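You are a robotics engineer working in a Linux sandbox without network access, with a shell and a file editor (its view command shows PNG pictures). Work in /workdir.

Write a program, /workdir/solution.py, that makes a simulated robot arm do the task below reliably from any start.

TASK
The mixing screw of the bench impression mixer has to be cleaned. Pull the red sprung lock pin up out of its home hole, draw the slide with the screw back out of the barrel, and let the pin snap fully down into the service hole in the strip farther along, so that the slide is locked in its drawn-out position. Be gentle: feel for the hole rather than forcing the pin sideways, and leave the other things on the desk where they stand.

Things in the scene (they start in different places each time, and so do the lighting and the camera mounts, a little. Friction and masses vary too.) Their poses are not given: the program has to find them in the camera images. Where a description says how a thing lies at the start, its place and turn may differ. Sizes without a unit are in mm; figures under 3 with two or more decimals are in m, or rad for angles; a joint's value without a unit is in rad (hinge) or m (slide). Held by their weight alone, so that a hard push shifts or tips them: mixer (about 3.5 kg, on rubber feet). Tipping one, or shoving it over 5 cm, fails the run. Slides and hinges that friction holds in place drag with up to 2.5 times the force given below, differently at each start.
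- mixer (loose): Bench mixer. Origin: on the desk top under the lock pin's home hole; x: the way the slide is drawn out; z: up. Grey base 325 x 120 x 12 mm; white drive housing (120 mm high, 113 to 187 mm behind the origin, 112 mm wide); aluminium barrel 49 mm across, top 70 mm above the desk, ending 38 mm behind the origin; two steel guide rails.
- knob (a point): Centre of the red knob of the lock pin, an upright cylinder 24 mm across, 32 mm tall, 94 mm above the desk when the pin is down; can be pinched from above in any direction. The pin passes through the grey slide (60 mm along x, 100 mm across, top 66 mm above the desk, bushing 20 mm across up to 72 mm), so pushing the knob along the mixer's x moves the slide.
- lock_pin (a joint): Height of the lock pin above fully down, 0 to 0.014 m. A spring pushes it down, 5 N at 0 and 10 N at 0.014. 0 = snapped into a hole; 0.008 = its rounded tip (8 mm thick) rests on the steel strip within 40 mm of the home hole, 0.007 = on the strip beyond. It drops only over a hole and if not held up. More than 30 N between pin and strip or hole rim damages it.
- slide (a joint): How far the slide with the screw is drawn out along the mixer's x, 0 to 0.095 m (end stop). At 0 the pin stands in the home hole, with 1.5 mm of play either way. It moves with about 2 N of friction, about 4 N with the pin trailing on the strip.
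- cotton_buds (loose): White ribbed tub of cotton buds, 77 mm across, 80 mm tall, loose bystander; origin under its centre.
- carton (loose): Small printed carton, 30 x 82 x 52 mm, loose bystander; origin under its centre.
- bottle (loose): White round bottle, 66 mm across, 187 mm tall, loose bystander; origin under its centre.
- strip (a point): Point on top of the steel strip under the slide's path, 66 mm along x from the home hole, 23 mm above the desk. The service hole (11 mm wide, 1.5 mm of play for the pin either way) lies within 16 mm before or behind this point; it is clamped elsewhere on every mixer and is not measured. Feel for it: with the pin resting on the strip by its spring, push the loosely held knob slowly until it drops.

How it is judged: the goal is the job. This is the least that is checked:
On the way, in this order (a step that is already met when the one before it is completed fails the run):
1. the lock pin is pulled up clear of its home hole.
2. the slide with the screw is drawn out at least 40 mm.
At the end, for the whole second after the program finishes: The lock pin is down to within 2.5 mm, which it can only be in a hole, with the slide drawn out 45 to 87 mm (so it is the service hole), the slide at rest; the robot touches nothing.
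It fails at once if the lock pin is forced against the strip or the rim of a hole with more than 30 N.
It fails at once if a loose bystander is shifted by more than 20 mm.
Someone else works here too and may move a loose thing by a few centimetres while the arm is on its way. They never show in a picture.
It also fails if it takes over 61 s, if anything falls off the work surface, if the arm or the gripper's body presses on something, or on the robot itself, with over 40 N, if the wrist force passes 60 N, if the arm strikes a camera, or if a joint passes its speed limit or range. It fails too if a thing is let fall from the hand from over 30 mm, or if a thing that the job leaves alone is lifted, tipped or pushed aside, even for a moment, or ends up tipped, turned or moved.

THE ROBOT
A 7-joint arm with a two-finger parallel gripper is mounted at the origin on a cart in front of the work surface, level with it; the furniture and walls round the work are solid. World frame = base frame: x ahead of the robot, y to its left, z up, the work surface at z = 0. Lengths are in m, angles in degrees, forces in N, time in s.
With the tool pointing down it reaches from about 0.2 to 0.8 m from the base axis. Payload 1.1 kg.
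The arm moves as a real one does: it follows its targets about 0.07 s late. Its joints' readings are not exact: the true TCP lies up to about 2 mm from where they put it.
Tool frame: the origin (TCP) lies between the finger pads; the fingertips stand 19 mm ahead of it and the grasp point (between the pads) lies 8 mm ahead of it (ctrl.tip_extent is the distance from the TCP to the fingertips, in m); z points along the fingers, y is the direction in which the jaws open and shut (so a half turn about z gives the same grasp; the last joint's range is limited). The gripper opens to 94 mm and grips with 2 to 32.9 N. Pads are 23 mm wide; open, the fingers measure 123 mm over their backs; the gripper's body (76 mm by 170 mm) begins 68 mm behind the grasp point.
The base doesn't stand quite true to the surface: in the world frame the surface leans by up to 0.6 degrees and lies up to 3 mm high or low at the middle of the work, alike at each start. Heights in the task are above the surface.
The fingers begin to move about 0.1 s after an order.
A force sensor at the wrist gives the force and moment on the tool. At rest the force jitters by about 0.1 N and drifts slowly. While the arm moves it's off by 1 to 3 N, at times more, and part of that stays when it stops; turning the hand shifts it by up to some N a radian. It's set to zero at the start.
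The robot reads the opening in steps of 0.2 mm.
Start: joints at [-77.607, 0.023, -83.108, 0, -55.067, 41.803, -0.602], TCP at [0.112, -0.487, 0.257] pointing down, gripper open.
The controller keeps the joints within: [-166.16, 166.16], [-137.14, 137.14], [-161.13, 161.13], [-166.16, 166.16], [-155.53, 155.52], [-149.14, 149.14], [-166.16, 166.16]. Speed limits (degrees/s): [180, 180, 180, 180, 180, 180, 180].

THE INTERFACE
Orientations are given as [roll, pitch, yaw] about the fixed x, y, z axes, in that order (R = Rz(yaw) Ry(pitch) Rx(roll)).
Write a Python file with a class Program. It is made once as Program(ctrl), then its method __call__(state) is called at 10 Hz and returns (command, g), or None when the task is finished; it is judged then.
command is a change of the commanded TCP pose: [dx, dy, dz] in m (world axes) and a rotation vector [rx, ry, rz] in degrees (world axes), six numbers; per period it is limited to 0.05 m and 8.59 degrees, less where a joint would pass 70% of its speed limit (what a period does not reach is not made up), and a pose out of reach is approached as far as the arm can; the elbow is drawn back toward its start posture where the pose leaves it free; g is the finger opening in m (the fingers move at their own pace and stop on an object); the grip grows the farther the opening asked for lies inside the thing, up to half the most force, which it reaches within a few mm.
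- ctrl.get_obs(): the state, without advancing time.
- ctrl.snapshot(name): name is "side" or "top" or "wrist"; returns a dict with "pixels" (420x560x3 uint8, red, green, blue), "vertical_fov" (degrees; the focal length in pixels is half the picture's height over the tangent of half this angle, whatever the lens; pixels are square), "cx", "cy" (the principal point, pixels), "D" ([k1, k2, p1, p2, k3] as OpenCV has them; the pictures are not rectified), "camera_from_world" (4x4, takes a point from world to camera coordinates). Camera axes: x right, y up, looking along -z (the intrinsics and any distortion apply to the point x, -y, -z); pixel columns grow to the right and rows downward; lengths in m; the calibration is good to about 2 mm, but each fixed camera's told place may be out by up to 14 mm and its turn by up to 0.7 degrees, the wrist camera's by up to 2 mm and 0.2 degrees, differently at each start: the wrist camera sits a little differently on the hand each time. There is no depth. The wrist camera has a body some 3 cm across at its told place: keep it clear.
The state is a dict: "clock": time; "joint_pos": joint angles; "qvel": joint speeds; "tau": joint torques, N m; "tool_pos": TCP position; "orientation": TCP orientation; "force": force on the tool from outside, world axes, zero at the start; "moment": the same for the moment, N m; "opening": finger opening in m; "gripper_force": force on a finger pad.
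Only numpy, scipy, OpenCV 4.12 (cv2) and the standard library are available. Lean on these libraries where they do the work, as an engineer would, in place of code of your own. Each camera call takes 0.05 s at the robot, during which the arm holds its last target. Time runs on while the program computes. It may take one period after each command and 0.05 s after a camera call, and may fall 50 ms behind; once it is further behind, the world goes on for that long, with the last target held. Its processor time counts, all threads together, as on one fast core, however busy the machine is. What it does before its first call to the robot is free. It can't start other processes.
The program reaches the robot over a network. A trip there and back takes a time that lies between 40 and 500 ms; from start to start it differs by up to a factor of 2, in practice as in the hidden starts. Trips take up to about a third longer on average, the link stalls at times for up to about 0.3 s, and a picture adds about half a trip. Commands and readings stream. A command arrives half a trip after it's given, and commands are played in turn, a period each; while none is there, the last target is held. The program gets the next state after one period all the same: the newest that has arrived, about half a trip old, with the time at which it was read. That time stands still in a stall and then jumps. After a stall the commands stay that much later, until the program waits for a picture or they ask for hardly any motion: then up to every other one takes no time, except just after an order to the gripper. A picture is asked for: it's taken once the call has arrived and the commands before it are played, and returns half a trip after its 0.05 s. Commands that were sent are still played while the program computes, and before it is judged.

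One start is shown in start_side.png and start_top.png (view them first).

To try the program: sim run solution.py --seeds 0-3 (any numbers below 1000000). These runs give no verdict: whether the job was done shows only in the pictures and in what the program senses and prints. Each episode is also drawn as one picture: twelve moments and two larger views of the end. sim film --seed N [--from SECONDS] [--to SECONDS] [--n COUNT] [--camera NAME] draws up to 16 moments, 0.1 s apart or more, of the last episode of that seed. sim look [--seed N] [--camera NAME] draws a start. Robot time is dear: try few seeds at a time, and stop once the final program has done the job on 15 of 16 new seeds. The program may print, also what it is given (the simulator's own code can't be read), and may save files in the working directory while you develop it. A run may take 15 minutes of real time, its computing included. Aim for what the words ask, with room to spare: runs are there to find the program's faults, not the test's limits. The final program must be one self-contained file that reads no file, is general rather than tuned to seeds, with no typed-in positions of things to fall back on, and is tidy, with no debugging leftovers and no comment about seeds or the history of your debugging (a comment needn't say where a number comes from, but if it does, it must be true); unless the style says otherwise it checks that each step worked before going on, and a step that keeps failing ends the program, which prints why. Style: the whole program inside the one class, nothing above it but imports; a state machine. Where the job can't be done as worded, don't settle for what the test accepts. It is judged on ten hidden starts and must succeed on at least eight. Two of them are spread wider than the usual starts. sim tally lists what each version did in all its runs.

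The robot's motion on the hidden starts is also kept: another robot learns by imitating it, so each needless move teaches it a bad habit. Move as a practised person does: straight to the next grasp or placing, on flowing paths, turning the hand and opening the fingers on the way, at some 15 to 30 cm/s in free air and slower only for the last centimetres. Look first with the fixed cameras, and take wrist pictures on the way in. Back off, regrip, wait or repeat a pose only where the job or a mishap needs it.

View /workdir/start_side.png

View /workdir/start_top.png

```bash
cd /workdir; ls -la; sim --help; sim run --help; sim look --help; sim film --help; nproc; python3 -c "import cv2,scipy;print(cv2.__version__,scipy.__version__)"
```

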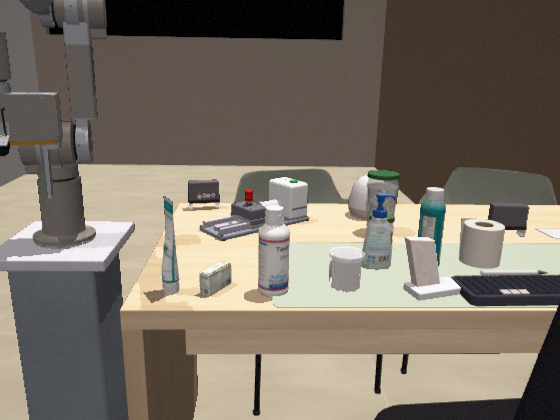

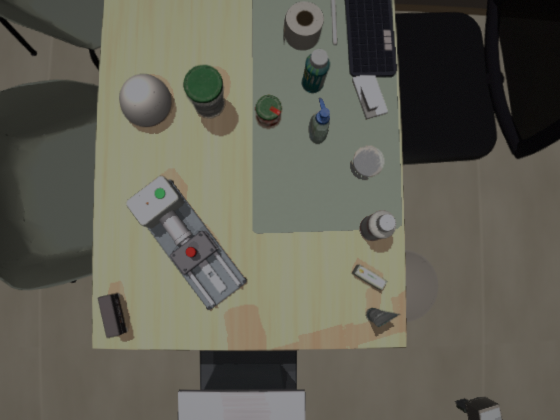

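```text
total 568
drwxr-xr-x  3 agent agent   4096 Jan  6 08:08 .
drwxr-xr-x 23 root  root    4096 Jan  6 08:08 ..
drwxr-xr-x  2 agent agent   4096 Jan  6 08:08 pics
-rw-r--r--  1 agent agent 347065 Jan  1  1970 start_side.png
-rw-r--r--  1 agent agent 218228 Jan  1  1970 start_top.png
usage: sim [-h] {run,look,film,tally} ...

positional arguments:
  {run,look,film,tally}

options:
  -h, --help            show this help message and exit
usage: sim run [-h] [--seeds SEEDS] [--film] program

positional arguments:
  program

options:
  -h, --help     show this help message and exit
  --seeds SEEDS
  --film
usage: sim look [-h] [--seed SEED] [--camera CAMERA]

options:
  -h, --help       show this help message and exit
  --seed SEED
  --camera CAMERA
usage: sim film [-h] [--seed SEED] [--from START] [--to STOP] [--n N]
                [--camera CAMERA]

options:
  -h, --help       show this help message and exit
  --seed SEED
  --from START
  --to STOP
  --n N
  --camera CAMERA
4
4.12.0 1.16.1
```

```bash
cd /workdir; for s in 0 1 2 3 4 5 6 7; do sim look --seed $s --camera top; done; sim look --seed 0 --camera wrist; sim look --seed 0; ls pics; sim tally
```

```text
picture: /workdir/pics/look_1.png
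picture: /workdir/pics/look_2.png
picture: /workdir/pics/look_3.png
picture: /workdir/pics/look_4.png
picture: /workdir/pics/look_5.png
picture: /workdir/pics/look_6.png
picture: /workdir/pics/look_7.png
picture: /workdir/pics/look_8.png
picture: /workdir/pics/look_9.png
picture: /workdir/pics/look_10.png
look_1.png
look_10.png
look_2.png
look_3.png
look_4.png
look_5.png
look_6.png
look_7.png
look_8.png
look_9.png
no runs yet
```

```bash
cd /workdir; python3 -c "
import cv2,numpy as np
im=[cv2.imread(f'pics/look_{i}.png') for i in range(1,11)]
print([i.shape for i in im])
cv2.imwrite('m.png',np.vstack([np.hstack(im[0:3]),np.hstack(im[3:6]),np.hstack(im[6:9])]))"
mkdir -p d; cat > probe.py <<'E'
import numpy as np, pickle, time
class Program:
    def __init__(s,c):
        s.c=c
    def __call__(s,st):
        o={n:s.c.snapshot(n) for n in ('top','side','wrist')}
        o['st']=st
        print(st, s.c.tip_extent, [a for a in dir(s.c) if a[0]!='_'])
        for n in ('top','side','wrist'): print(n,{k:v for k,v in o[n].items() if k!='pixels'})
        print(s.c.get_obs()['clock'])
        pickle.dump(o,open('d/p_%d.pkl'%(time.time()*1000),'wb'))
E
sim run probe.py --seeds 0-1; ls d
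```

View /workdir/m.png

```text
[(420, 560, 3), (420, 560, 3), (420, 560, 3), (420, 560, 3), (420, 560, 3), (420, 560, 3), (420, 560, 3), (420, 560, 3), (420, 560, 3), (420, 560, 3)]
seed 0: ran (2.52 s)
  peaks (forces smoothed over 0.04 s; joint_speed as a share of its limit): {'wrist_N': 0.02, 'joint_speed': 0.0}
  printed:
    {'clock': 0.0, 'joint_pos': array([-7.76075585e+01,  5.58548890e-02, -8.31647174e+01,  5.63829529e-03,
           -5.50796758e+01,  4.18012133e+01, -6.00290086e-01]), 'qvel': array([-0.11496403, -0.05916011, -0.10886298, -0.00408659,  0.05820249,
            0.23892487,  0.0420742 ]), 'tau': array([-1.08977515e-01, -2.04466244e+01,  2.05617916e+01, -4.54238728e-01,
            1.34203934e+00, -1.16135003e-03,  8.01263345e-03]), 'tool_pos': array([ 0.11238518, -0.48679561,  0.25668883]), 'orientation': array([ 1.79993338e+02, -1.01397200e-01,  1.02993408e+02]), 'force': array([0., 0., 0.]), 'moment': array([-0.00253442, -0.00163936, -0.00381217]), 'gripper_force': 0.0, 'opening': 0.09405} 0.019 ['PlanningError', 'get_obs', 'snapshot', 'tip_extent']
    top {'vertical_fov': 41.03752653556908, 'cx': 271.9283366397567, 'cy': 212.54206560794103, 'D': array([-0.19208236,  0.        ,  0.        ,  0.        ,  0.        ]), 'camera_from_world': array([[-0.0030364 , -0.99999112,  0.0029234 , -0.04215513],
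           [ 0.99442505, -0.00271134,  0.10541097, -0.60498965],
           [-0.10540211,  0.00322717,  0.99442445, -1.33484148],
           [ 0.        ,  0.        ,  0.        ,  1.        ]])}
    side {'vertical_fov': 45.00670745883117, 'cx': 274.44280373950596, 'cy': 215.7549607189752, 'D': array([-0.00203734,  0.        ,  0.        ,  0.        ,  0.        ]), 'camera_from_world': array([[ 0.9970767 , -0.07371864, -0.02009028, -0.57822622],
           [ 0.03911978,  0.2666708 ,  0.96299342, -0.08436609],
           [-0.06563308, -0.96096423,  0.2687751 , -1.35941171],
           [ 0.        ,  0.        ,  0.        ,  1.        ]])}
    wrist {'vertical_fov': 56.454534641425106, 'cx': 280.2721188388174, 'cy': 206.06500056655173, 'D': array([-0.1106769,  0.       ,  0.       ,  0.       ,  0.       ]), 'camera_from_world': array([[-9.74613727e-01, -2.23892022e-01,  6.68054417e-04,
            -3.23781756e-03],
           [ 2.12889698e-01, -9.27635685e-01, -3.06871329e-01,
            -4.36013469e-01],
           [ 6.93257533e-02, -2.98938788e-01,  9.51750777e-01,
            -5.50646281e-01],
           [ 0.00000000e+00,  0.00000000e+00,  0.00000000e+00,
             1.00000000e+00]])}
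    1.1083
seed 1: ran (2.65 s)
  peaks (forces smoothed over 0.04 s; joint_speed as a share of its limit): {'wrist_N': 0.02, 'joint_speed': 0.0}
  printed:
    {'clock': 0.0, 'joint_pos': array([-7.76067158e+01,  5.66272480e-02, -8.31658927e+01,  4.79940853e-03,
           -5.50794377e+01,  4.18034425e+01, -6.01955885e-01]), 'qvel': array([-0.09598096, -0.01094989,  0.13880812,  0.10821636,  0.07449769,
            0.14038789,  0.07926551]), 'tau': array([-1.07812290e-01, -2.04379541e+01,  2.05659598e+01, -4.43917608e-01,
            1.34976280e+00,  2.16868405e-03,  7.87687859e-03]), 'tool_pos': array([ 0.11238353, -0.48677965,  0.25667229]), 'orientation': array([ 1.79994127e+02, -1.05344331e-01,  1.02995816e+02]), 'force': array([0., 0., 0.]), 'moment': array([ 0.00376188, -0.00860702,  0.00254647]), 'gripper_force': 0.0, 'opening': 0.09405} 0.019 ['PlanningError', 'get_obs', 'snapshot', 'tip_extent']
    top {'vertical_fov': 41.03752653556908, 'cx': 271.9283366397567, 'cy': 212.54206560794103, 'D': array([-0.19208236,  0.        ,  0.        ,  0.        ,  0.        ]), 'camera_from_world': array([[-0.01898434, -0.99981857,  0.00155863, -0.0407635 ],
           [ 0.99648363, -0.01879373,  0.08165278, -0.56277204],
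           [-0.08160867,  0.00310327,  0.99665962, -1.33885449],
           [ 0.        ,  0.        ,  0.        ,  1.        ]])}
    side {'vertical_fov': 45.00670745883117, 'cx': 274.44280373950596, 'cy': 215.7549607189752, 'D': array([-0.00203734,  0.        ,  0.        ,  0.        ,  0.        ]), 'camera_from_world': array([[ 0.99807465, -0.06173716, -0.00595994, -0.58615533],
           [ 0.02450425,  0.30421705,  0.95228753, -0.0475752 ],
           [-0.05697841, -0.95060008,  0.30514414, -1.36814164],
           [ 0.        ,  0.        ,  0.        ,  1.        ]])}
    wrist {'vertical_fov': 56.454534641425106, 'cx': 280.2721188388174, 'cy': 206.06500056655173, 'D': array([-0.1106769,  0.       ,  0.       ,  0.       ,  0.       ]), 'camera_from_world': array([[-9.74613723e-01, -2.23892039e-01,  6.67885711e-04,
            -3.23803607e-03],
           [ 2.12889763e-01, -9.27635660e-01, -3.06871358e-01,
            -4.36012324e-01],
           [ 6.93256088e-02, -2.98938851e-01,  9.51750767e-01,
            -5.50650571e-01],
           [ 0.00000000e+00,  0.00000000e+00,  0.00000000e+00,
             1.00000000e+00]])}
    1.225
2 run
p_1799222960646.pkl
p_1799222960686.pkl
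```

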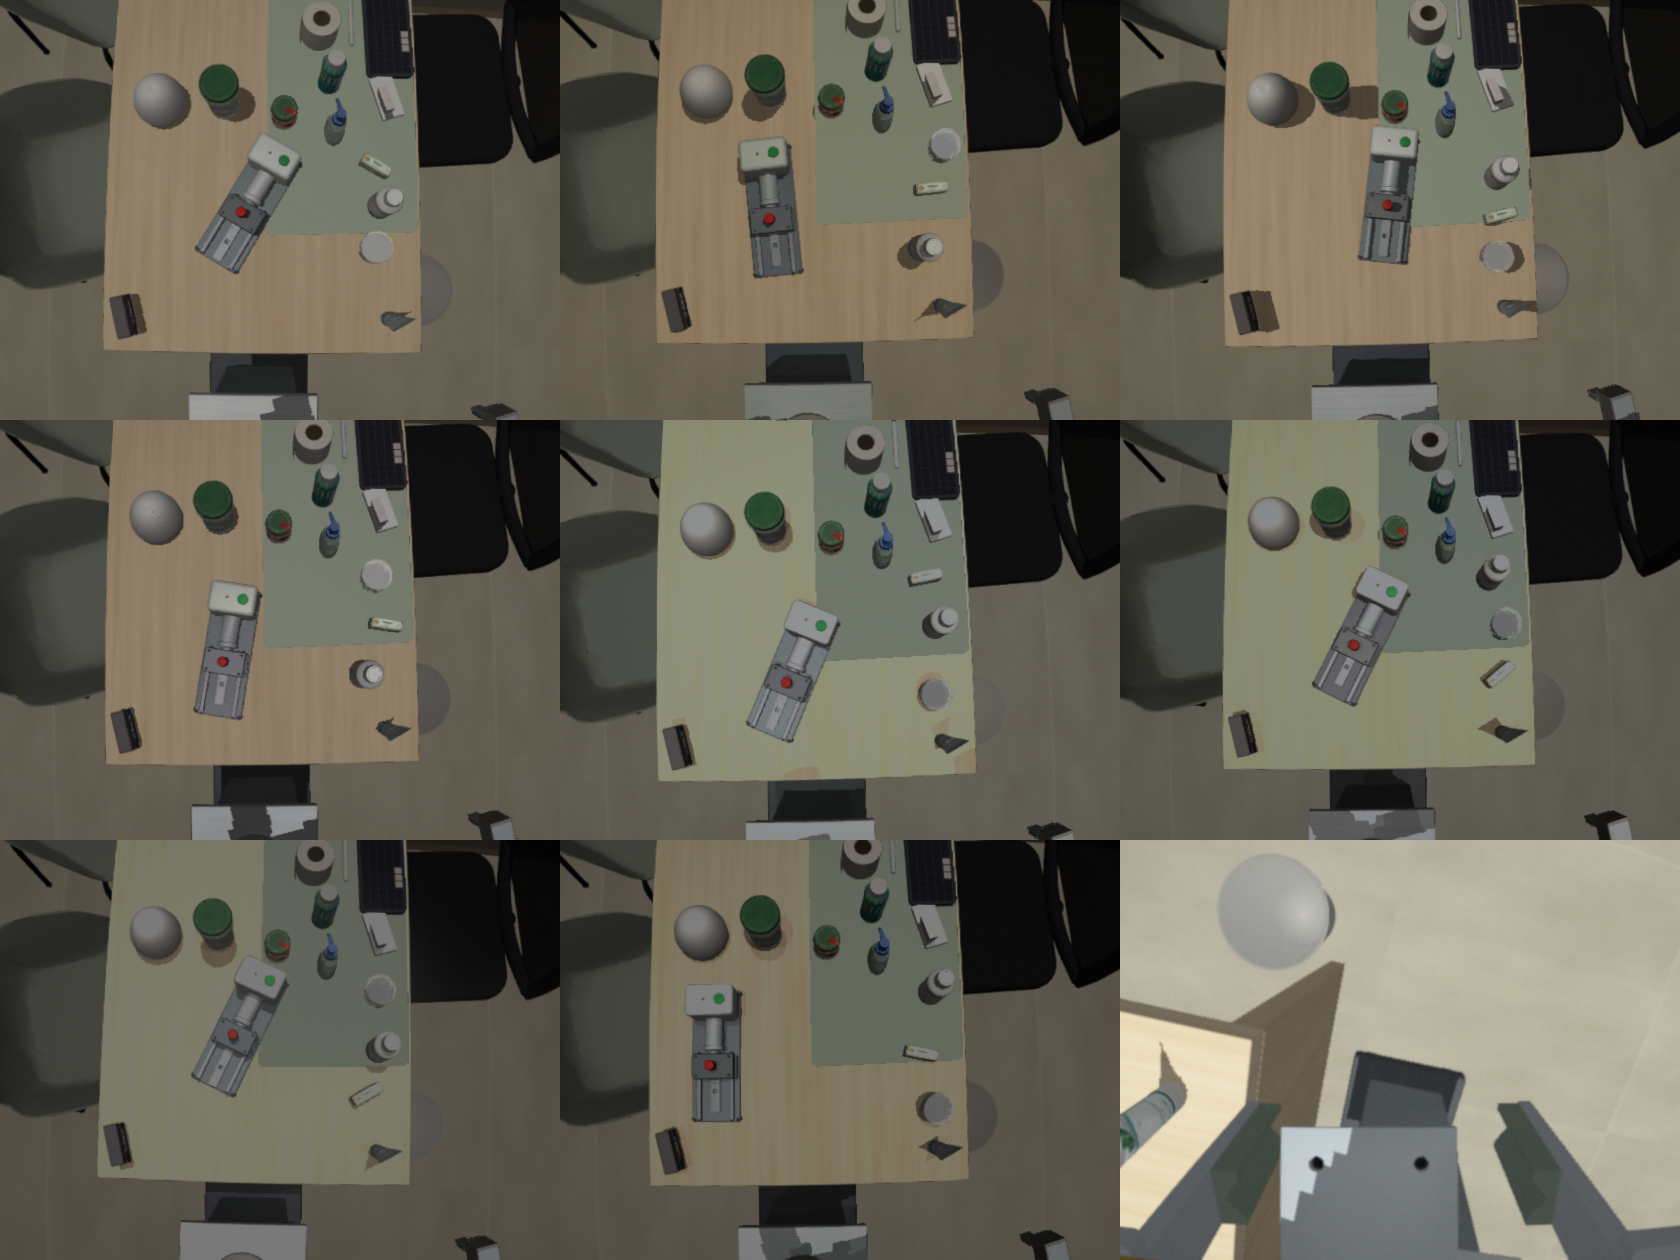

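```bash
cd /workdir; cat > a.py <<'E'
import pickle,glob,numpy as np,cv2
from scipy.spatial.transform import Rotation as R
np.set_printoptions(precision=4,suppress=True)
ims=[]
for f in sorted(glob.glob('d/p_*')):
    o=pickle.load(open(f,'rb'));st=o['st']
    T=np.eye(4);T[:3,:3]=R.from_euler('xyz',st['orientation'],degrees=True).as_matrix();T[:3,3]=st['tool_pos']
    print(np.linalg.inv(T)@np.linalg.inv(o['wrist']['camera_from_world']))
    for n in ('top','side','wrist'):print(n,np.linalg.inv(o[n]['camera_from_world'])[:3,3])
    ims.append(np.hstack([cv2.resize(o['top']['pixels'][110:290,170:350],None,fx=4,fy=4,interpolation=cv2.INTER_CUBIC),cv2.resize(o['side']['pixels'][130:310,140:380],None,fx=4,fy=4,interpolation=cv2.INTER_CUBIC)]))
cv2.imwrite('m.png',np.vstack(ims)[...,::-1])
E
python3 a.py
```

View /workdir/m.png

```text
[[ 0.001  -0.9523 -0.3052 -0.0841]
 [-1.     -0.0012  0.0004 -0.0036]
 [-0.0008  0.3052 -0.9523 -0.1337]
 [ 0.      0.      0.      1.    ]]
top [ 0.4608 -0.0395  1.3913]
side [ 0.4906 -1.3265  0.435 ]
wrist [ 0.1278 -0.5698  0.3903]
[[ 0.001  -0.9523 -0.3051 -0.0841]
 [-1.     -0.0012  0.0004 -0.0036]
 [-0.0008  0.3051 -0.9523 -0.1338]
 [ 0.      0.      0.      1.    ]]
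top [ 0.4508 -0.0472  1.3804]
side [ 0.5082 -1.3223  0.4593]
wrist [ 0.1278 -0.5698  0.3903]
```

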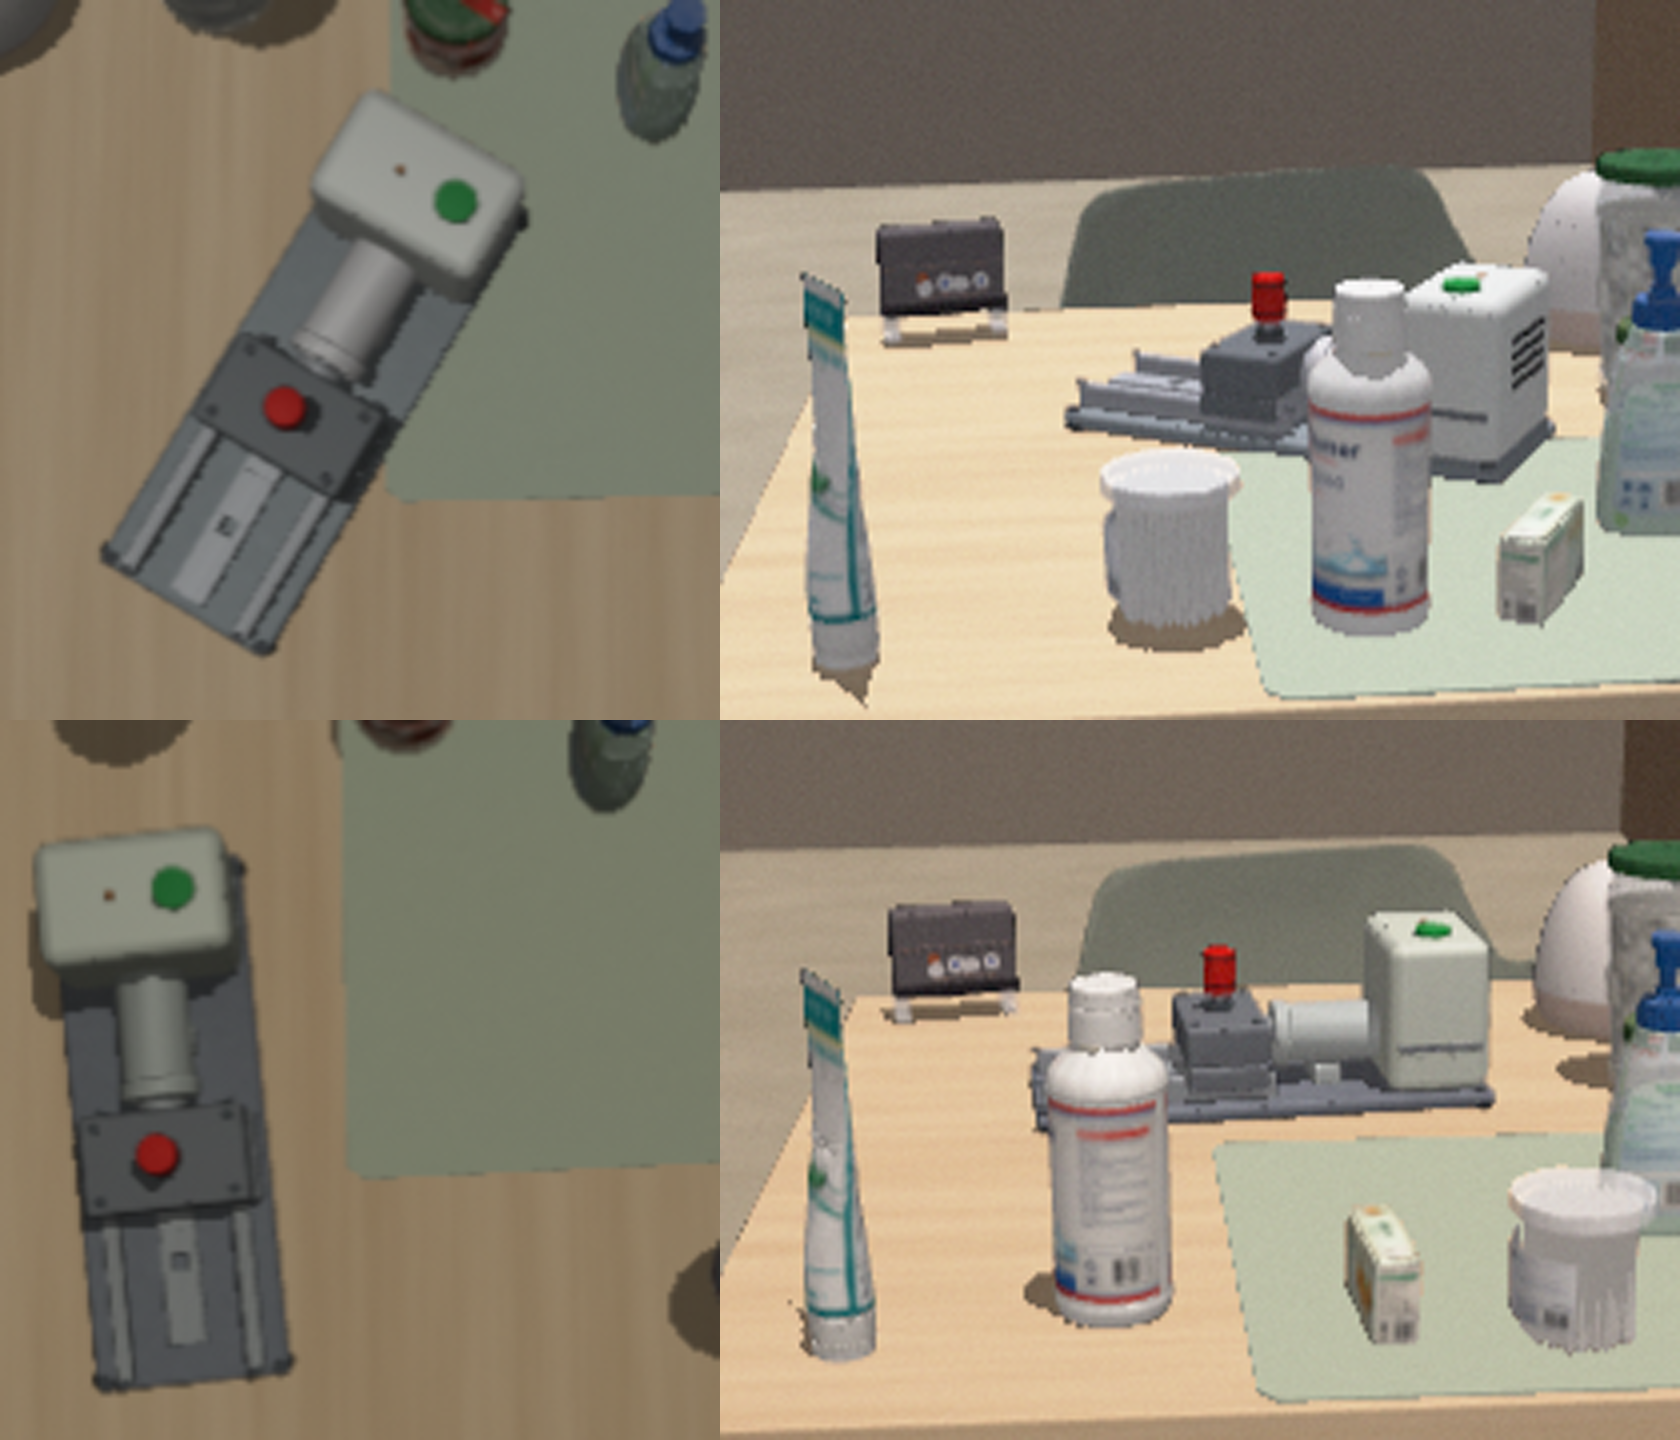

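```bash
cd /workdir; cat > probe.py <<'E'
import numpy as np, pickle, time, cv2
from scipy.spatial.transform import Rotation as R
def back(s,uv,z):
    f=210/np.tan(np.radians(s['vertical_fov'])/2);K=np.array([[f,0,s['cx']],[0,f,s['cy']],[0,0,1]])
    n=cv2.undistortPoints(np.array(uv,float).reshape(-1,1,2),K,s['D']).reshape(-1,2)
    T=np.linalg.inv(s['camera_from_world']);d=np.c_[n[:,0],-n[:,1],-np.ones(len(n))]@T[:3,:3].T
    return T[:3,3]+d*((z-T[2,3])/d[:,2:])
def blobs(m):
    n,l,s,c=cv2.connectedComponentsWithStats(m.astype(np.uint8));return [(s[i,4],c[i]) for i in range(1,n) if s[i,4]>30]
class Program:
    def __init__(s,c):
        s.c=c;s.g=s.run();s.o={}
    def __call__(s,st):
        s.st=st
        return next(s.g,None)
    def move(s,p,yaw,T,g):
        p0=s.p.copy();r0=s.r;r1=R.from_euler('xyz',[180,0,yaw],degrees=True);rv=(r1*r0.inv()).as_rotvec(degrees=True)
        n=int(T*10);u=np.linspace(0,1,n+1);u=u*u*(3-2*u)
        for d in np.diff(u): yield np.r_[(p-p0)*d,rv*d],g
        s.p=np.array(p);s.r=r1
    def run(s):
        t=s.o['top']=s.c.snapshot('top');im=t['pixels'].astype(float);r,g,b=im.transpose(2,0,1)
        reds=blobs((r>2*g)&(r>2*b)&(r>50));gr=blobs((g>1.8*r)&(g>1.4*b)&(g>60))
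        k=back(t,max(reds,key=lambda a:a[0])[1],.108)[0]
        gs=[back(t,c,.122)[0] for a,c in gr];gg=min(gs,key=lambda q:abs(np.linalg.norm(q-k)-.152))
        yaw=np.degrees(np.arctan2(*(k-gg)[1::-1]))%360+9
        print(reds,gr,k,gg,yaw)
        s.p=s.st['tool_pos'].copy();s.r=R.from_euler('xyz',s.st['orientation'],degrees=True)
        for i,(z,T) in enumerate(((.26,3.5),(.2,.8),(.15,.8))):
            yield from s.move(np.r_[k[:2],z],yaw-90,T,.06)
            s.o['w%d'%i]=s.c.snapshot('wrist');print(s.p,s.c.get_obs())
        pickle.dump(s.o,open('d/w_%d.pkl'%(time.time()*1000),'wb'))
E
sim run probe.py --seeds 0-2 | cut -c1-220; python3 -c "
import pickle,glob,numpy as np,cv2
cv2.imwrite('m.png',np.vstack([np.hstack([pickle.load(open(f,'rb'))['w%d'%i]['pixels'] for i in range(3)]) for f in sorted(glob.glob('d/w_*'))])[...,::-1])"
```

View /workdir/m.png

```text
seed 0: ran (8.08 s)
  peaks (forces smoothed over 0.04 s; joint_speed as a share of its limit): {'wrist_N': 1.41, 'joint_speed': 0.34}
  printed:
    [(np.int32(40), array([290.4  , 110.825])), (np.int32(86), array([240.80232558, 211.40697674]))] [(np.int32(44), array([209.25      ,  83.84090909])), (np.int32(72), array([283.5, 160. ]))] [0.59963631 0.02797253 0.1
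    [0.59963631 0.02797253 0.26      ] {'clock': 4.2, 'joint_pos': array([ 2.20309560e+00,  1.62418865e+01, -6.60788630e+01,  6.19549867e-03,
           -4.90221693e+01,  4.87323797e+01,  1.23232669e+02]), 'qvel': array([ 0.1219086 , -0.03476601,  0.04150259, -0.10088738,  0.24145127,
            0.28237347,  0.05912315]), 'tau': array([  8.05712473, -12.74630738,  22.08934501,  -2.30276389,
             2.78076065,   0.81012386,   0.2017008 ]), 'tool_pos': array([0.59930755, 0.02835935, 0.26084647]), 'orientation': array([-1.79933652e+02,  3.61307660e-02,  5.89712790e+01]), 'force': array([ 0.71452295, -0.2
    [0.59963631 0.02797253 0.2       ] {'clock': 5.425, 'joint_pos': array([ 2.20392573e+00,  1.70742421e+01, -7.22022603e+01, -7.98881107e-02,
           -4.73939019e+01,  4.34397003e+01,  1.23236073e+02]), 'qvel': array([ 0.08783341, -0.139767  , -0.06219713,  0.0050494 ,  0.05527244,
           -0.31267124,  0.08480519]), 'tau': array([  4.98157579, -13.66430903,  10.72381943,  -2.03978631,
             2.64307725,  -0.76146306,   0.19932825]), 'tool_pos': array([0.59949481, 0.02781978, 0.20035076]), 'orientation': array([-1.79951689e+02,  1.27161441e-01,  5.89668209e+01]), 'force': array([ 0.59350505, -0.2
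    [0.59963631 0.02797253 0.15      ] {'clock': 6.6667, 'joint_pos': array([ 2.20199341e+00,  1.85613345e+01, -7.64000636e+01, -7.84287216e-02,
           -4.57571002e+01,  3.93832581e+01,  1.23255475e+02]), 'qvel': array([-0.03765556,  0.13917487, -0.08462232,  0.06710535,  0.01419946,
           -0.15900208,  0.0693568 ]), 'tau': array([  1.99669922, -14.2026384 ,  10.53021016,  -2.07937896,
             2.49378649,  -0.74783646,   0.17417568]), 'tool_pos': array([0.59950759, 0.02781408, 0.15031723]), 'orientation': array([-1.79957751e+02,  1.21141998e-01,  5.89532767e+01]), 'force': array([ 0.69389327, -0.3
seed 1: ran (8.28 s)
  peaks (forces smoothed over 0.04 s; joint_speed as a share of its limit): {'wrist_N': 0.65, 'joint_speed': 0.28}
  printed:
    [(np.int32(41), array([277.75609756,  99.7804878 ])), (np.int32(87), array([208.77011494, 218.22988506]))] [(np.int32(73), array([212.57534247, 151.67123288]))] [0.54465635 0.09299203 0.108     ] [0.69558974 0.081575
    [0.54465635 0.09299203 0.26      ] {'clock': 4.275, 'joint_pos': array([  9.19924518,   8.42708443, -74.45135427,  -0.10028771,
           -51.97487143,  45.1812877 ,  94.49173668]), 'qvel': array([-0.10903167,  0.06723288, -0.03986663, -0.01415249,  0.03810389,
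            0.065727  ,  0.00544645]), 'tau': array([  7.78986103, -10.27295441,  21.97310393,  -2.0402002 ,
             2.72697105,   0.78535879,   0.20304538]), 'tool_pos': array([0.54442942, 0.09283694, 0.26076298]), 'orientation': array([-1.79973313e+02,  1.01917078e-01,  9.46950690e+01]), 'force': array([ 0.04602315,  0.1
    [0.54465635 0.09299203 0.2       ] {'clock': 5.5667, 'joint_pos': array([  9.19920204,   9.36393204, -80.60681731,  -0.10951294,
           -50.14347958,  39.94411363,  94.49210757]), 'qvel': array([ 0.03961621,  0.09158074, -0.00158791, -0.07468146,  0.10344766,
           -0.01340542, -0.01922307]), 'tau': array([  3.65963354, -10.9636587 ,  11.0149776 ,  -1.8916998 ,
             2.55586502,  -0.78220756,   0.21993574]), 'tool_pos': array([0.54451421, 0.09278988, 0.200346  ]), 'orientation': array([-1.79950414e+02,  1.13746007e-01,  9.47070320e+01]), 'force': array([0.15006209, 0.109
    [0.54465635 0.09299203 0.15      ] {'clock': 6.8583, 'joint_pos': array([  9.199516  ,  10.95751257, -84.87441915,  -0.10847847,
           -48.28724   ,  35.92381147,  94.51374093]), 'qvel': array([-0.03695246, -0.02237573,  0.02286542, -0.00324716,  0.12831991,
            0.0440227 , -0.00199125]), 'tau': array([ -0.43129922, -11.02354107,  10.36471187,  -1.70568026,
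             2.43616273,  -0.77305986,   0.16610285]), 'tool_pos': array([0.54453253, 0.09281045, 0.15048778]), 'orientation': array([-1.79965633e+02,  1.10965825e-01,  9.46967905e+01]), 'force': array([0.09011281, 0.432
seed 2: ran (7.97 s, 0.11 s of it while the program computed)
  peaks (forces smoothed over 0.04 s; joint_speed as a share of its limit): {'wrist_N': 0.89, 'joint_speed': 0.26}
  printed:
    [(np.int32(39), array([281.07692308, 105.33333333])), (np.int32(81), array([267.22222222, 204.44444444]))] [(np.int32(33), array([219.78787879,  77.36363636])), (np.int32(51), array([199.90196078,  81.43137255])), (n
    [ 0.60326686 -0.04404755  0.26      ] {'clock': 4.1833, 'joint_pos': array([-4.62225472e+00,  1.69938531e+01, -6.52576338e+01, -9.34938084e-02,
           -4.87005468e+01,  4.90776035e+01,  9.36255374e+01]), 'qvel': array([ 0.01318779,  0.03468736,  0.00485422, -0.08338448,  0.06869293,
            0.31340823,  0.08327932]), 'tau': array([  7.97235566, -13.48527593,  22.00874899,  -2.05661852,
             2.79768498,   0.8068266 ,   0.20195956]), 'tool_pos': array([ 0.60315445, -0.04409103,  0.2607717 ]), 'orientation': array([-1.79976290e+02,  9.43282226e-02,  8.17395981e+01]), 'force': array([-0.09903928, -
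    [ 0.60326686 -0.04404755  0.2       ] {'clock': 5.4083, 'joint_pos': array([ -4.62333218,  17.78770407, -71.42823818,  -0.10979626,
           -47.11157528,  43.76345627,  93.63015175]), 'qvel': array([-0.13464403,  0.00632059, -0.04956289, -0.08469436,  0.35904784,
           -0.17663393,  0.02788776]), 'tau': array([  4.25589222, -14.06638472,  11.07458043,  -1.89340231,
             2.63889063,  -0.77617649,   0.22073248]), 'tool_pos': array([ 0.60300231, -0.04419589,  0.20009234]), 'orientation': array([-1.79916161e+02,  1.15325679e-01,  8.17450108e+01]), 'force': array([-0.41999307,  
    [ 0.60326686 -0.04404755  0.15      ] {'clock': 6.575, 'joint_pos': array([ -4.62285918,  19.25515164, -75.59852607,  -0.11085978,
           -45.49698232,  39.70122878,  93.65118985]), 'qvel': array([ 0.05994971, -0.02027743,  0.03183104,  0.05631225,  0.03639504,
            0.0685106 , -0.01671586]), 'tau': array([  0.86350918, -14.58414132,  10.6264673 ,  -1.72858979,
             2.53783086,  -0.76809187,   0.169058  ]), 'tool_pos': array([ 0.60317571, -0.0442053 ,  0.15033477]), 'orientation': array([-1.79955242e+02,  1.13542996e-01,  8.17353253e+01]), 'force': array([-0.33640891, -
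seed 0 drawn, picture: /workdir/pics/film_5_0.png
seed 1 drawn, picture: /workdir/pics/film_5_1.png
seed 2 drawn, picture: /workdir/pics/film_5_2.png
3 run
```

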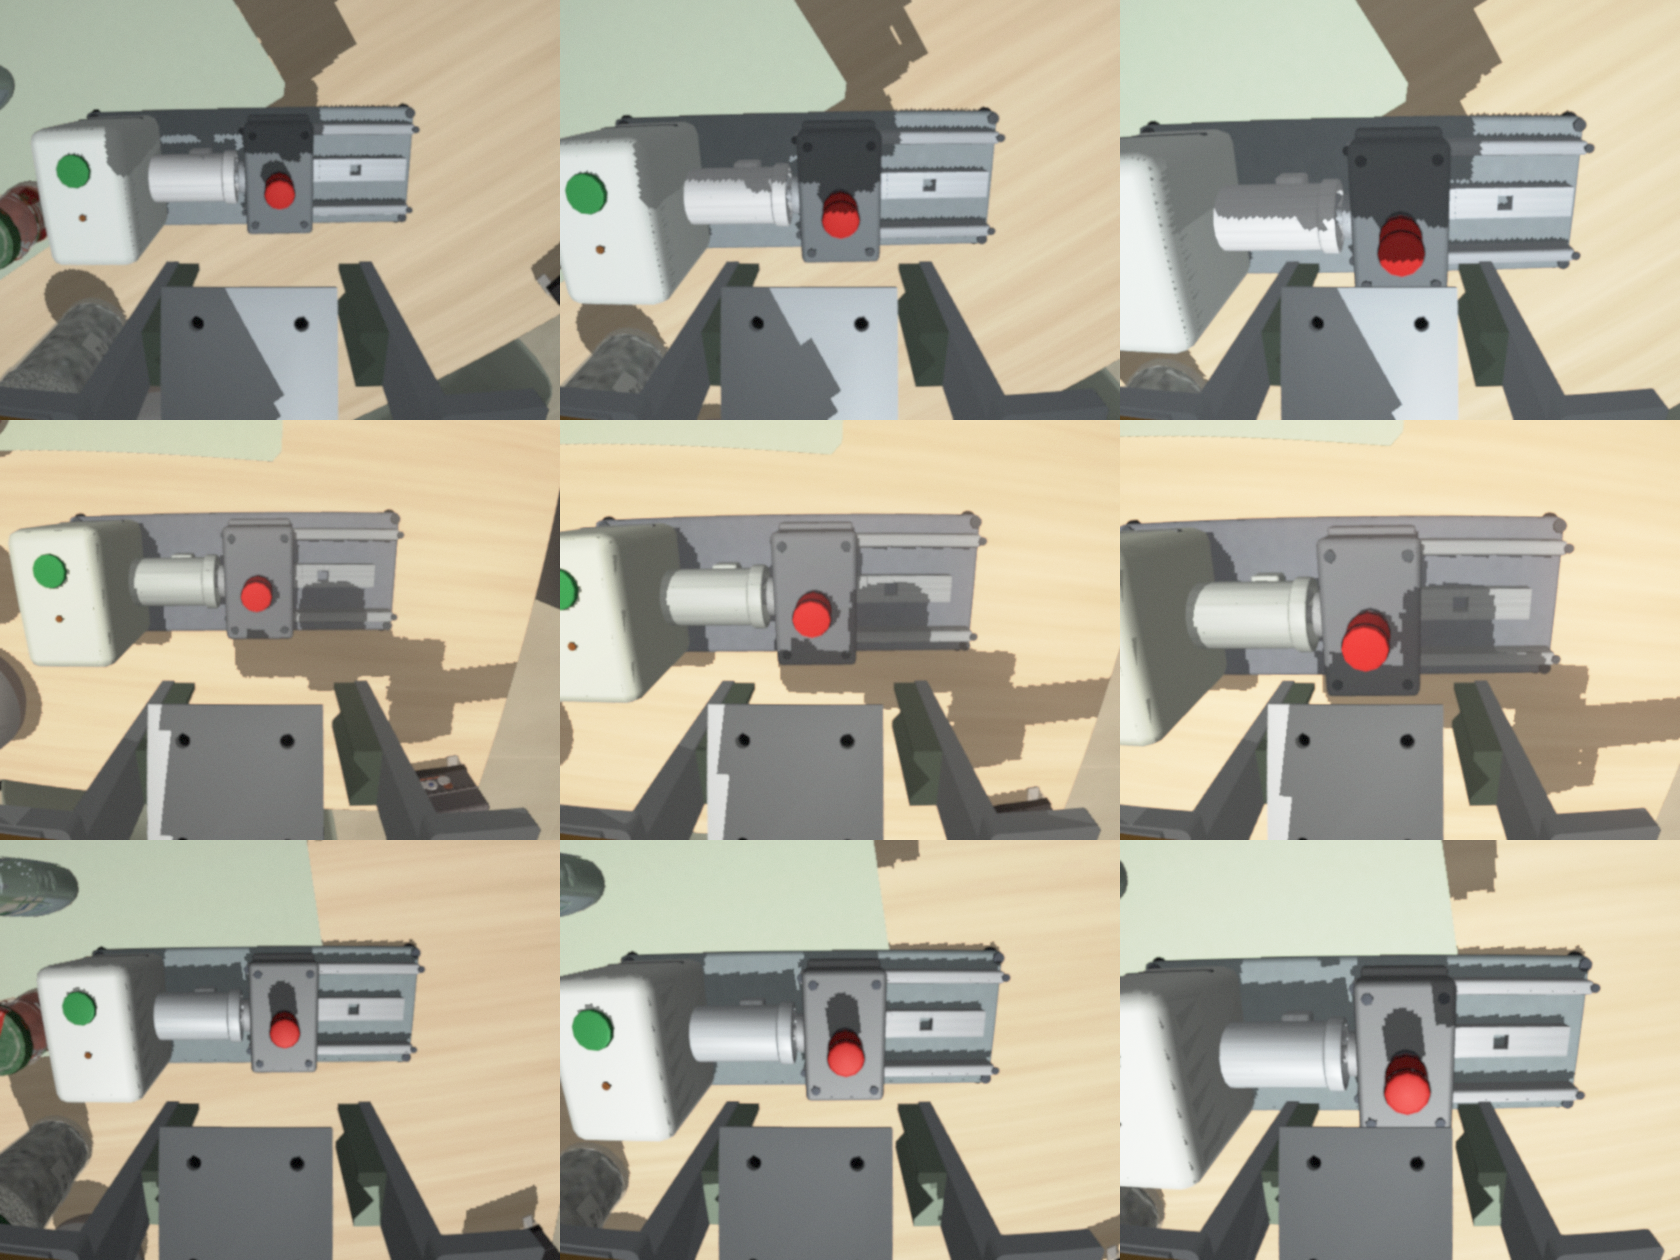

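```bash
cd /workdir; cat > solution.py <<'E'
import cv2
import numpy as np
from scipy.interpolate import CubicSpline
from scipy.spatial.transform import Rotation


class Program:
    """Unlocks the mixer's slide, draws it out and locks it in the service hole."""

    KNOB_RADIUS = 0.012
    KNOB_HEIGHT = 0.032
    KNOB_Z = 0.094
    SLIDE_TOP_Z = 0.066
    BUTTON = np.array([-0.150, 0.026, 0.123])

    @staticmethod
    def intrinsics(shot):
        focal = shot["pixels"].shape[0] / 2 / np.tan(np.radians(shot["vertical_fov"]) / 2)
        return np.array([[focal, 0, shot["cx"]], [0, focal, shot["cy"]], [0, 0, 1]])

    def project(self, shot, points):
        """Pixels at which world points appear."""
        pose = np.asarray(shot["camera_from_world"])
        local = (np.reshape(points, (-1, 3)) @ pose[:3, :3].T + pose[:3, 3]) * [1, -1, -1]
        pixels, _ = cv2.projectPoints(local, np.zeros(3), np.zeros(3), self.intrinsics(shot), np.asarray(shot["D"]))
        return pixels.reshape(-1, 2)

    def back_project(self, shot, pixel, height):
        """World point at the given height that appears at a pixel."""
        x, y = cv2.undistortPoints(np.reshape(pixel, (1, 1, 2)).astype(float), self.intrinsics(shot), np.asarray(shot["D"])).ravel()
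        pose = np.linalg.inv(shot["camera_from_world"])
        ray = pose[:3, :3] @ [x, -y, -1]
        return pose[:3, 3] + ray * (height - pose[2, 3]) / ray[2]

    @staticmethod
    def colour_blobs(shot, channel, ratio):
        """Convex outlines of the patches in which one colour channel dominates."""
        image = shot["pixels"].astype(np.float32)
        others = np.delete(image, channel, axis=2).max(axis=2)
        mask = (image[..., channel] > ratio * others + 8).astype(np.uint8)
        contours, _ = cv2.findContours(mask, cv2.RETR_EXTERNAL, cv2.CHAIN_APPROX_SIMPLE)
        return [cv2.convexHull(c).astype(np.float32) for c in contours if cv2.contourArea(c) > 15]

    @staticmethod
    def centroid(outline):
        m = cv2.moments(outline)
        return np.array([m["m10"], m["m01"]]) / m["m00"]

    def knob_outline(self, shot, centre):
        angle = np.linspace(0, 2 * np.pi, 32, endpoint=False)
        ring = self.KNOB_RADIUS * np.c_[np.cos(angle), np.sin(angle), np.zeros_like(angle)]
        half = [0, 0, self.KNOB_HEIGHT / 2]
        points = centre + np.vstack([ring + half, ring - half])
        return cv2.convexHull(self.project(shot, points).astype(np.float32))

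    def knob_candidates(self, shot):
        """(centre, overlap of seen and expected outline) for each red patch taken as the knob."""
        found = []
        for blob in self.colour_blobs(shot, 0, 1.7):
            seen = self.back_project(shot, self.centroid(blob), self.KNOB_Z)
            centre = seen.copy()
            for _ in range(2):
                centre += seen - self.back_project(shot, self.centroid(self.knob_outline(shot, centre)), self.KNOB_Z)
            outline = self.knob_outline(shot, centre)
            shared, _ = cv2.intersectConvexConvex(blob, outline)
            found.append((centre, shared / (cv2.contourArea(blob) + cv2.contourArea(outline) - shared)))
        return found

    def edge_heading(self, shot, knob, guess):
        """Heading of the mixer's long edges near a guess, and how clearly they stand out."""
        along, across = np.meshgrid(np.arange(-0.11, 0.14, 0.001), np.arange(-0.075, 0.075, 0.001))
        flat = np.c_[along.ravel(), across.ravel(), np.zeros(along.size)]
        points = Rotation.from_euler("z", guess).apply(flat) + [knob[0], knob[1], 0.03]
        pixels = self.project(shot, points).astype(np.float32).reshape(*along.shape, 2)
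        grey = np.log(cv2.cvtColor(shot["pixels"], cv2.COLOR_RGB2GRAY).astype(np.float32) + 10)
        plan = cv2.remap(grey, pixels, None, cv2.INTER_LINEAR, borderMode=cv2.BORDER_REPLICATE)
        edges = np.clip(cv2.Sobel(plan, cv2.CV_32F, 0, 1), -0.6, 0.6)
        size = plan.shape[::-1]
        turns = np.arange(-20, 20.01, 0.2)
        scores = []
        for turn in turns:
            matrix = cv2.getRotationMatrix2D((size[0] / 2, size[1] / 2), turn, 1)
            scores.append(np.square(cv2.warpAffine(edges, matrix, size).sum(axis=1)).sum())
        return guess + np.radians(turns[np.argmax(scores)]), max(scores) / np.median(scores)
E
cat > a.py <<'E'
import pickle,glob,numpy as np,cv2,time
from solution import Program
np.set_printoptions(precision=4,suppress=True)
P=Program()
for f in sorted(glob.glob('d/w_*')):
    o=pickle.load(open(f,'rb'));print(f)
    for n in ('top','w0','w1','w2'):
        s=o[n];t=time.time();c=P.knob_candidates(s);k=max(c,key=lambda a:a[1])[0]
        gs=[(P.back_project(s,P.centroid(b),.123),cv2.contourArea(b)) for b in P.colour_blobs(s,1,1.4)]
        if n=='top':
            g=min(gs,key=lambda q:abs(np.linalg.norm(q[0]-k)-.155))[0];y=np.arctan2(*(k-g)[1::-1])+.16
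            print(c,gs)
        h,q=P.edge_heading(s,k,y)
        Rm=np.array([[np.cos(h),np.sin(h)],[-np.sin(h),np.cos(h)]])
        print(n,k,sorted([round(a[1],2) for a in c]),np.degrees([y,h]),round(q,1),[(Rm@(g-k)[:2],a) for g,a in gs if np.linalg.norm(g-k)<.18],round(time.time()-t,3))
E
python3 a.py
```

```text
d/w_1799223073982.pkl
[(array([0.601 , 0.0286, 0.094 ]), 0.7388057443338765), (array([ 0.8412, -0.0896,  0.094 ]), 0.3536296340039837)] [(array([ 0.7167, -0.0706,  0.123 ]), 61.5)]
top [0.601  0.0286 0.094 ] [0.35, 0.74] [148.5568 149.1568] 7.5 [(array([-0.1502,  0.0259]), 61.5)] 0.921
w0 [0.5951 0.028  0.094 ] [0.02, 0.14, 0.82] [148.5568 150.1568] 5.9 [(array([-0.1507,  0.0261]), 772.0)] 0.073
w1 [0.5951 0.0281 0.094 ] [0.83] [148.5568 150.3568] 5.2 [(array([-0.1505,  0.0264]), 1192.0)] 0.068
w2 [0.5949 0.0282 0.094 ] [0.84] [148.5568 150.3568] 5.6 [] 0.069
d/w_1799223075349.pkl
[(array([0.5458, 0.0941, 0.094 ]), 0.7562412396454606), (array([ 0.8225, -0.0704,  0.094 ]), 0.35603044868407113)] [(array([0.6957, 0.0814, 0.123 ]), 68.0), (array([0.8865, 0.1009, 0.123 ]), 613.0)]
top [0.5458 0.0941 0.094 ] [0.36, 0.76] [184.3227 184.9227] 9.3 [(array([-0.1483,  0.0255]), 68.0)] 0.071
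w0 [0.5595 0.0787 0.094 ] [0.81] [184.3227 184.3227] 6.4 [(array([-0.1499,  0.0235]), 804.5)] 0.072
w1 [0.5596 0.0785 0.094 ] [0.83] [184.3227 184.3227] 5.8 [(array([-0.1432,  0.0223]), 496.0)] 0.068
w2 [0.5596 0.0786 0.094 ] [0.85] [184.3227 184.9227] 7.4 [] 0.071
d/w_1799223079268.pkl
[(array([ 0.6045, -0.0438,  0.094 ]), 0.7541291945816473), (array([ 0.8471, -0.0854,  0.094 ]), 0.3292125950831472)] [(array([ 0.7504, -0.0896,  0.123 ]), 56.5)]
top [ 0.6045 -0.0438  0.094 ] [0.33, 0.75] [171.7369 169.7369] 5.2 [(array([-0.1518,  0.0191]), 56.5)] 0.074
w0 [ 0.5953 -0.0458  0.094 ] [0.06, 0.8] [171.7369 172.5369] 5.4 [(array([-0.1496,  0.0263]), 778.5)] 0.077
w1 [ 0.5954 -0.046   0.094 ] [0.8] [171.7369 172.3369] 5.2 [(array([-0.1495,  0.0255]), 1186.0)] 0.07
w2 [ 0.5957 -0.046   0.094 ] [0.81] [171.7369 172.5369] 6.0 [] 0.07
```

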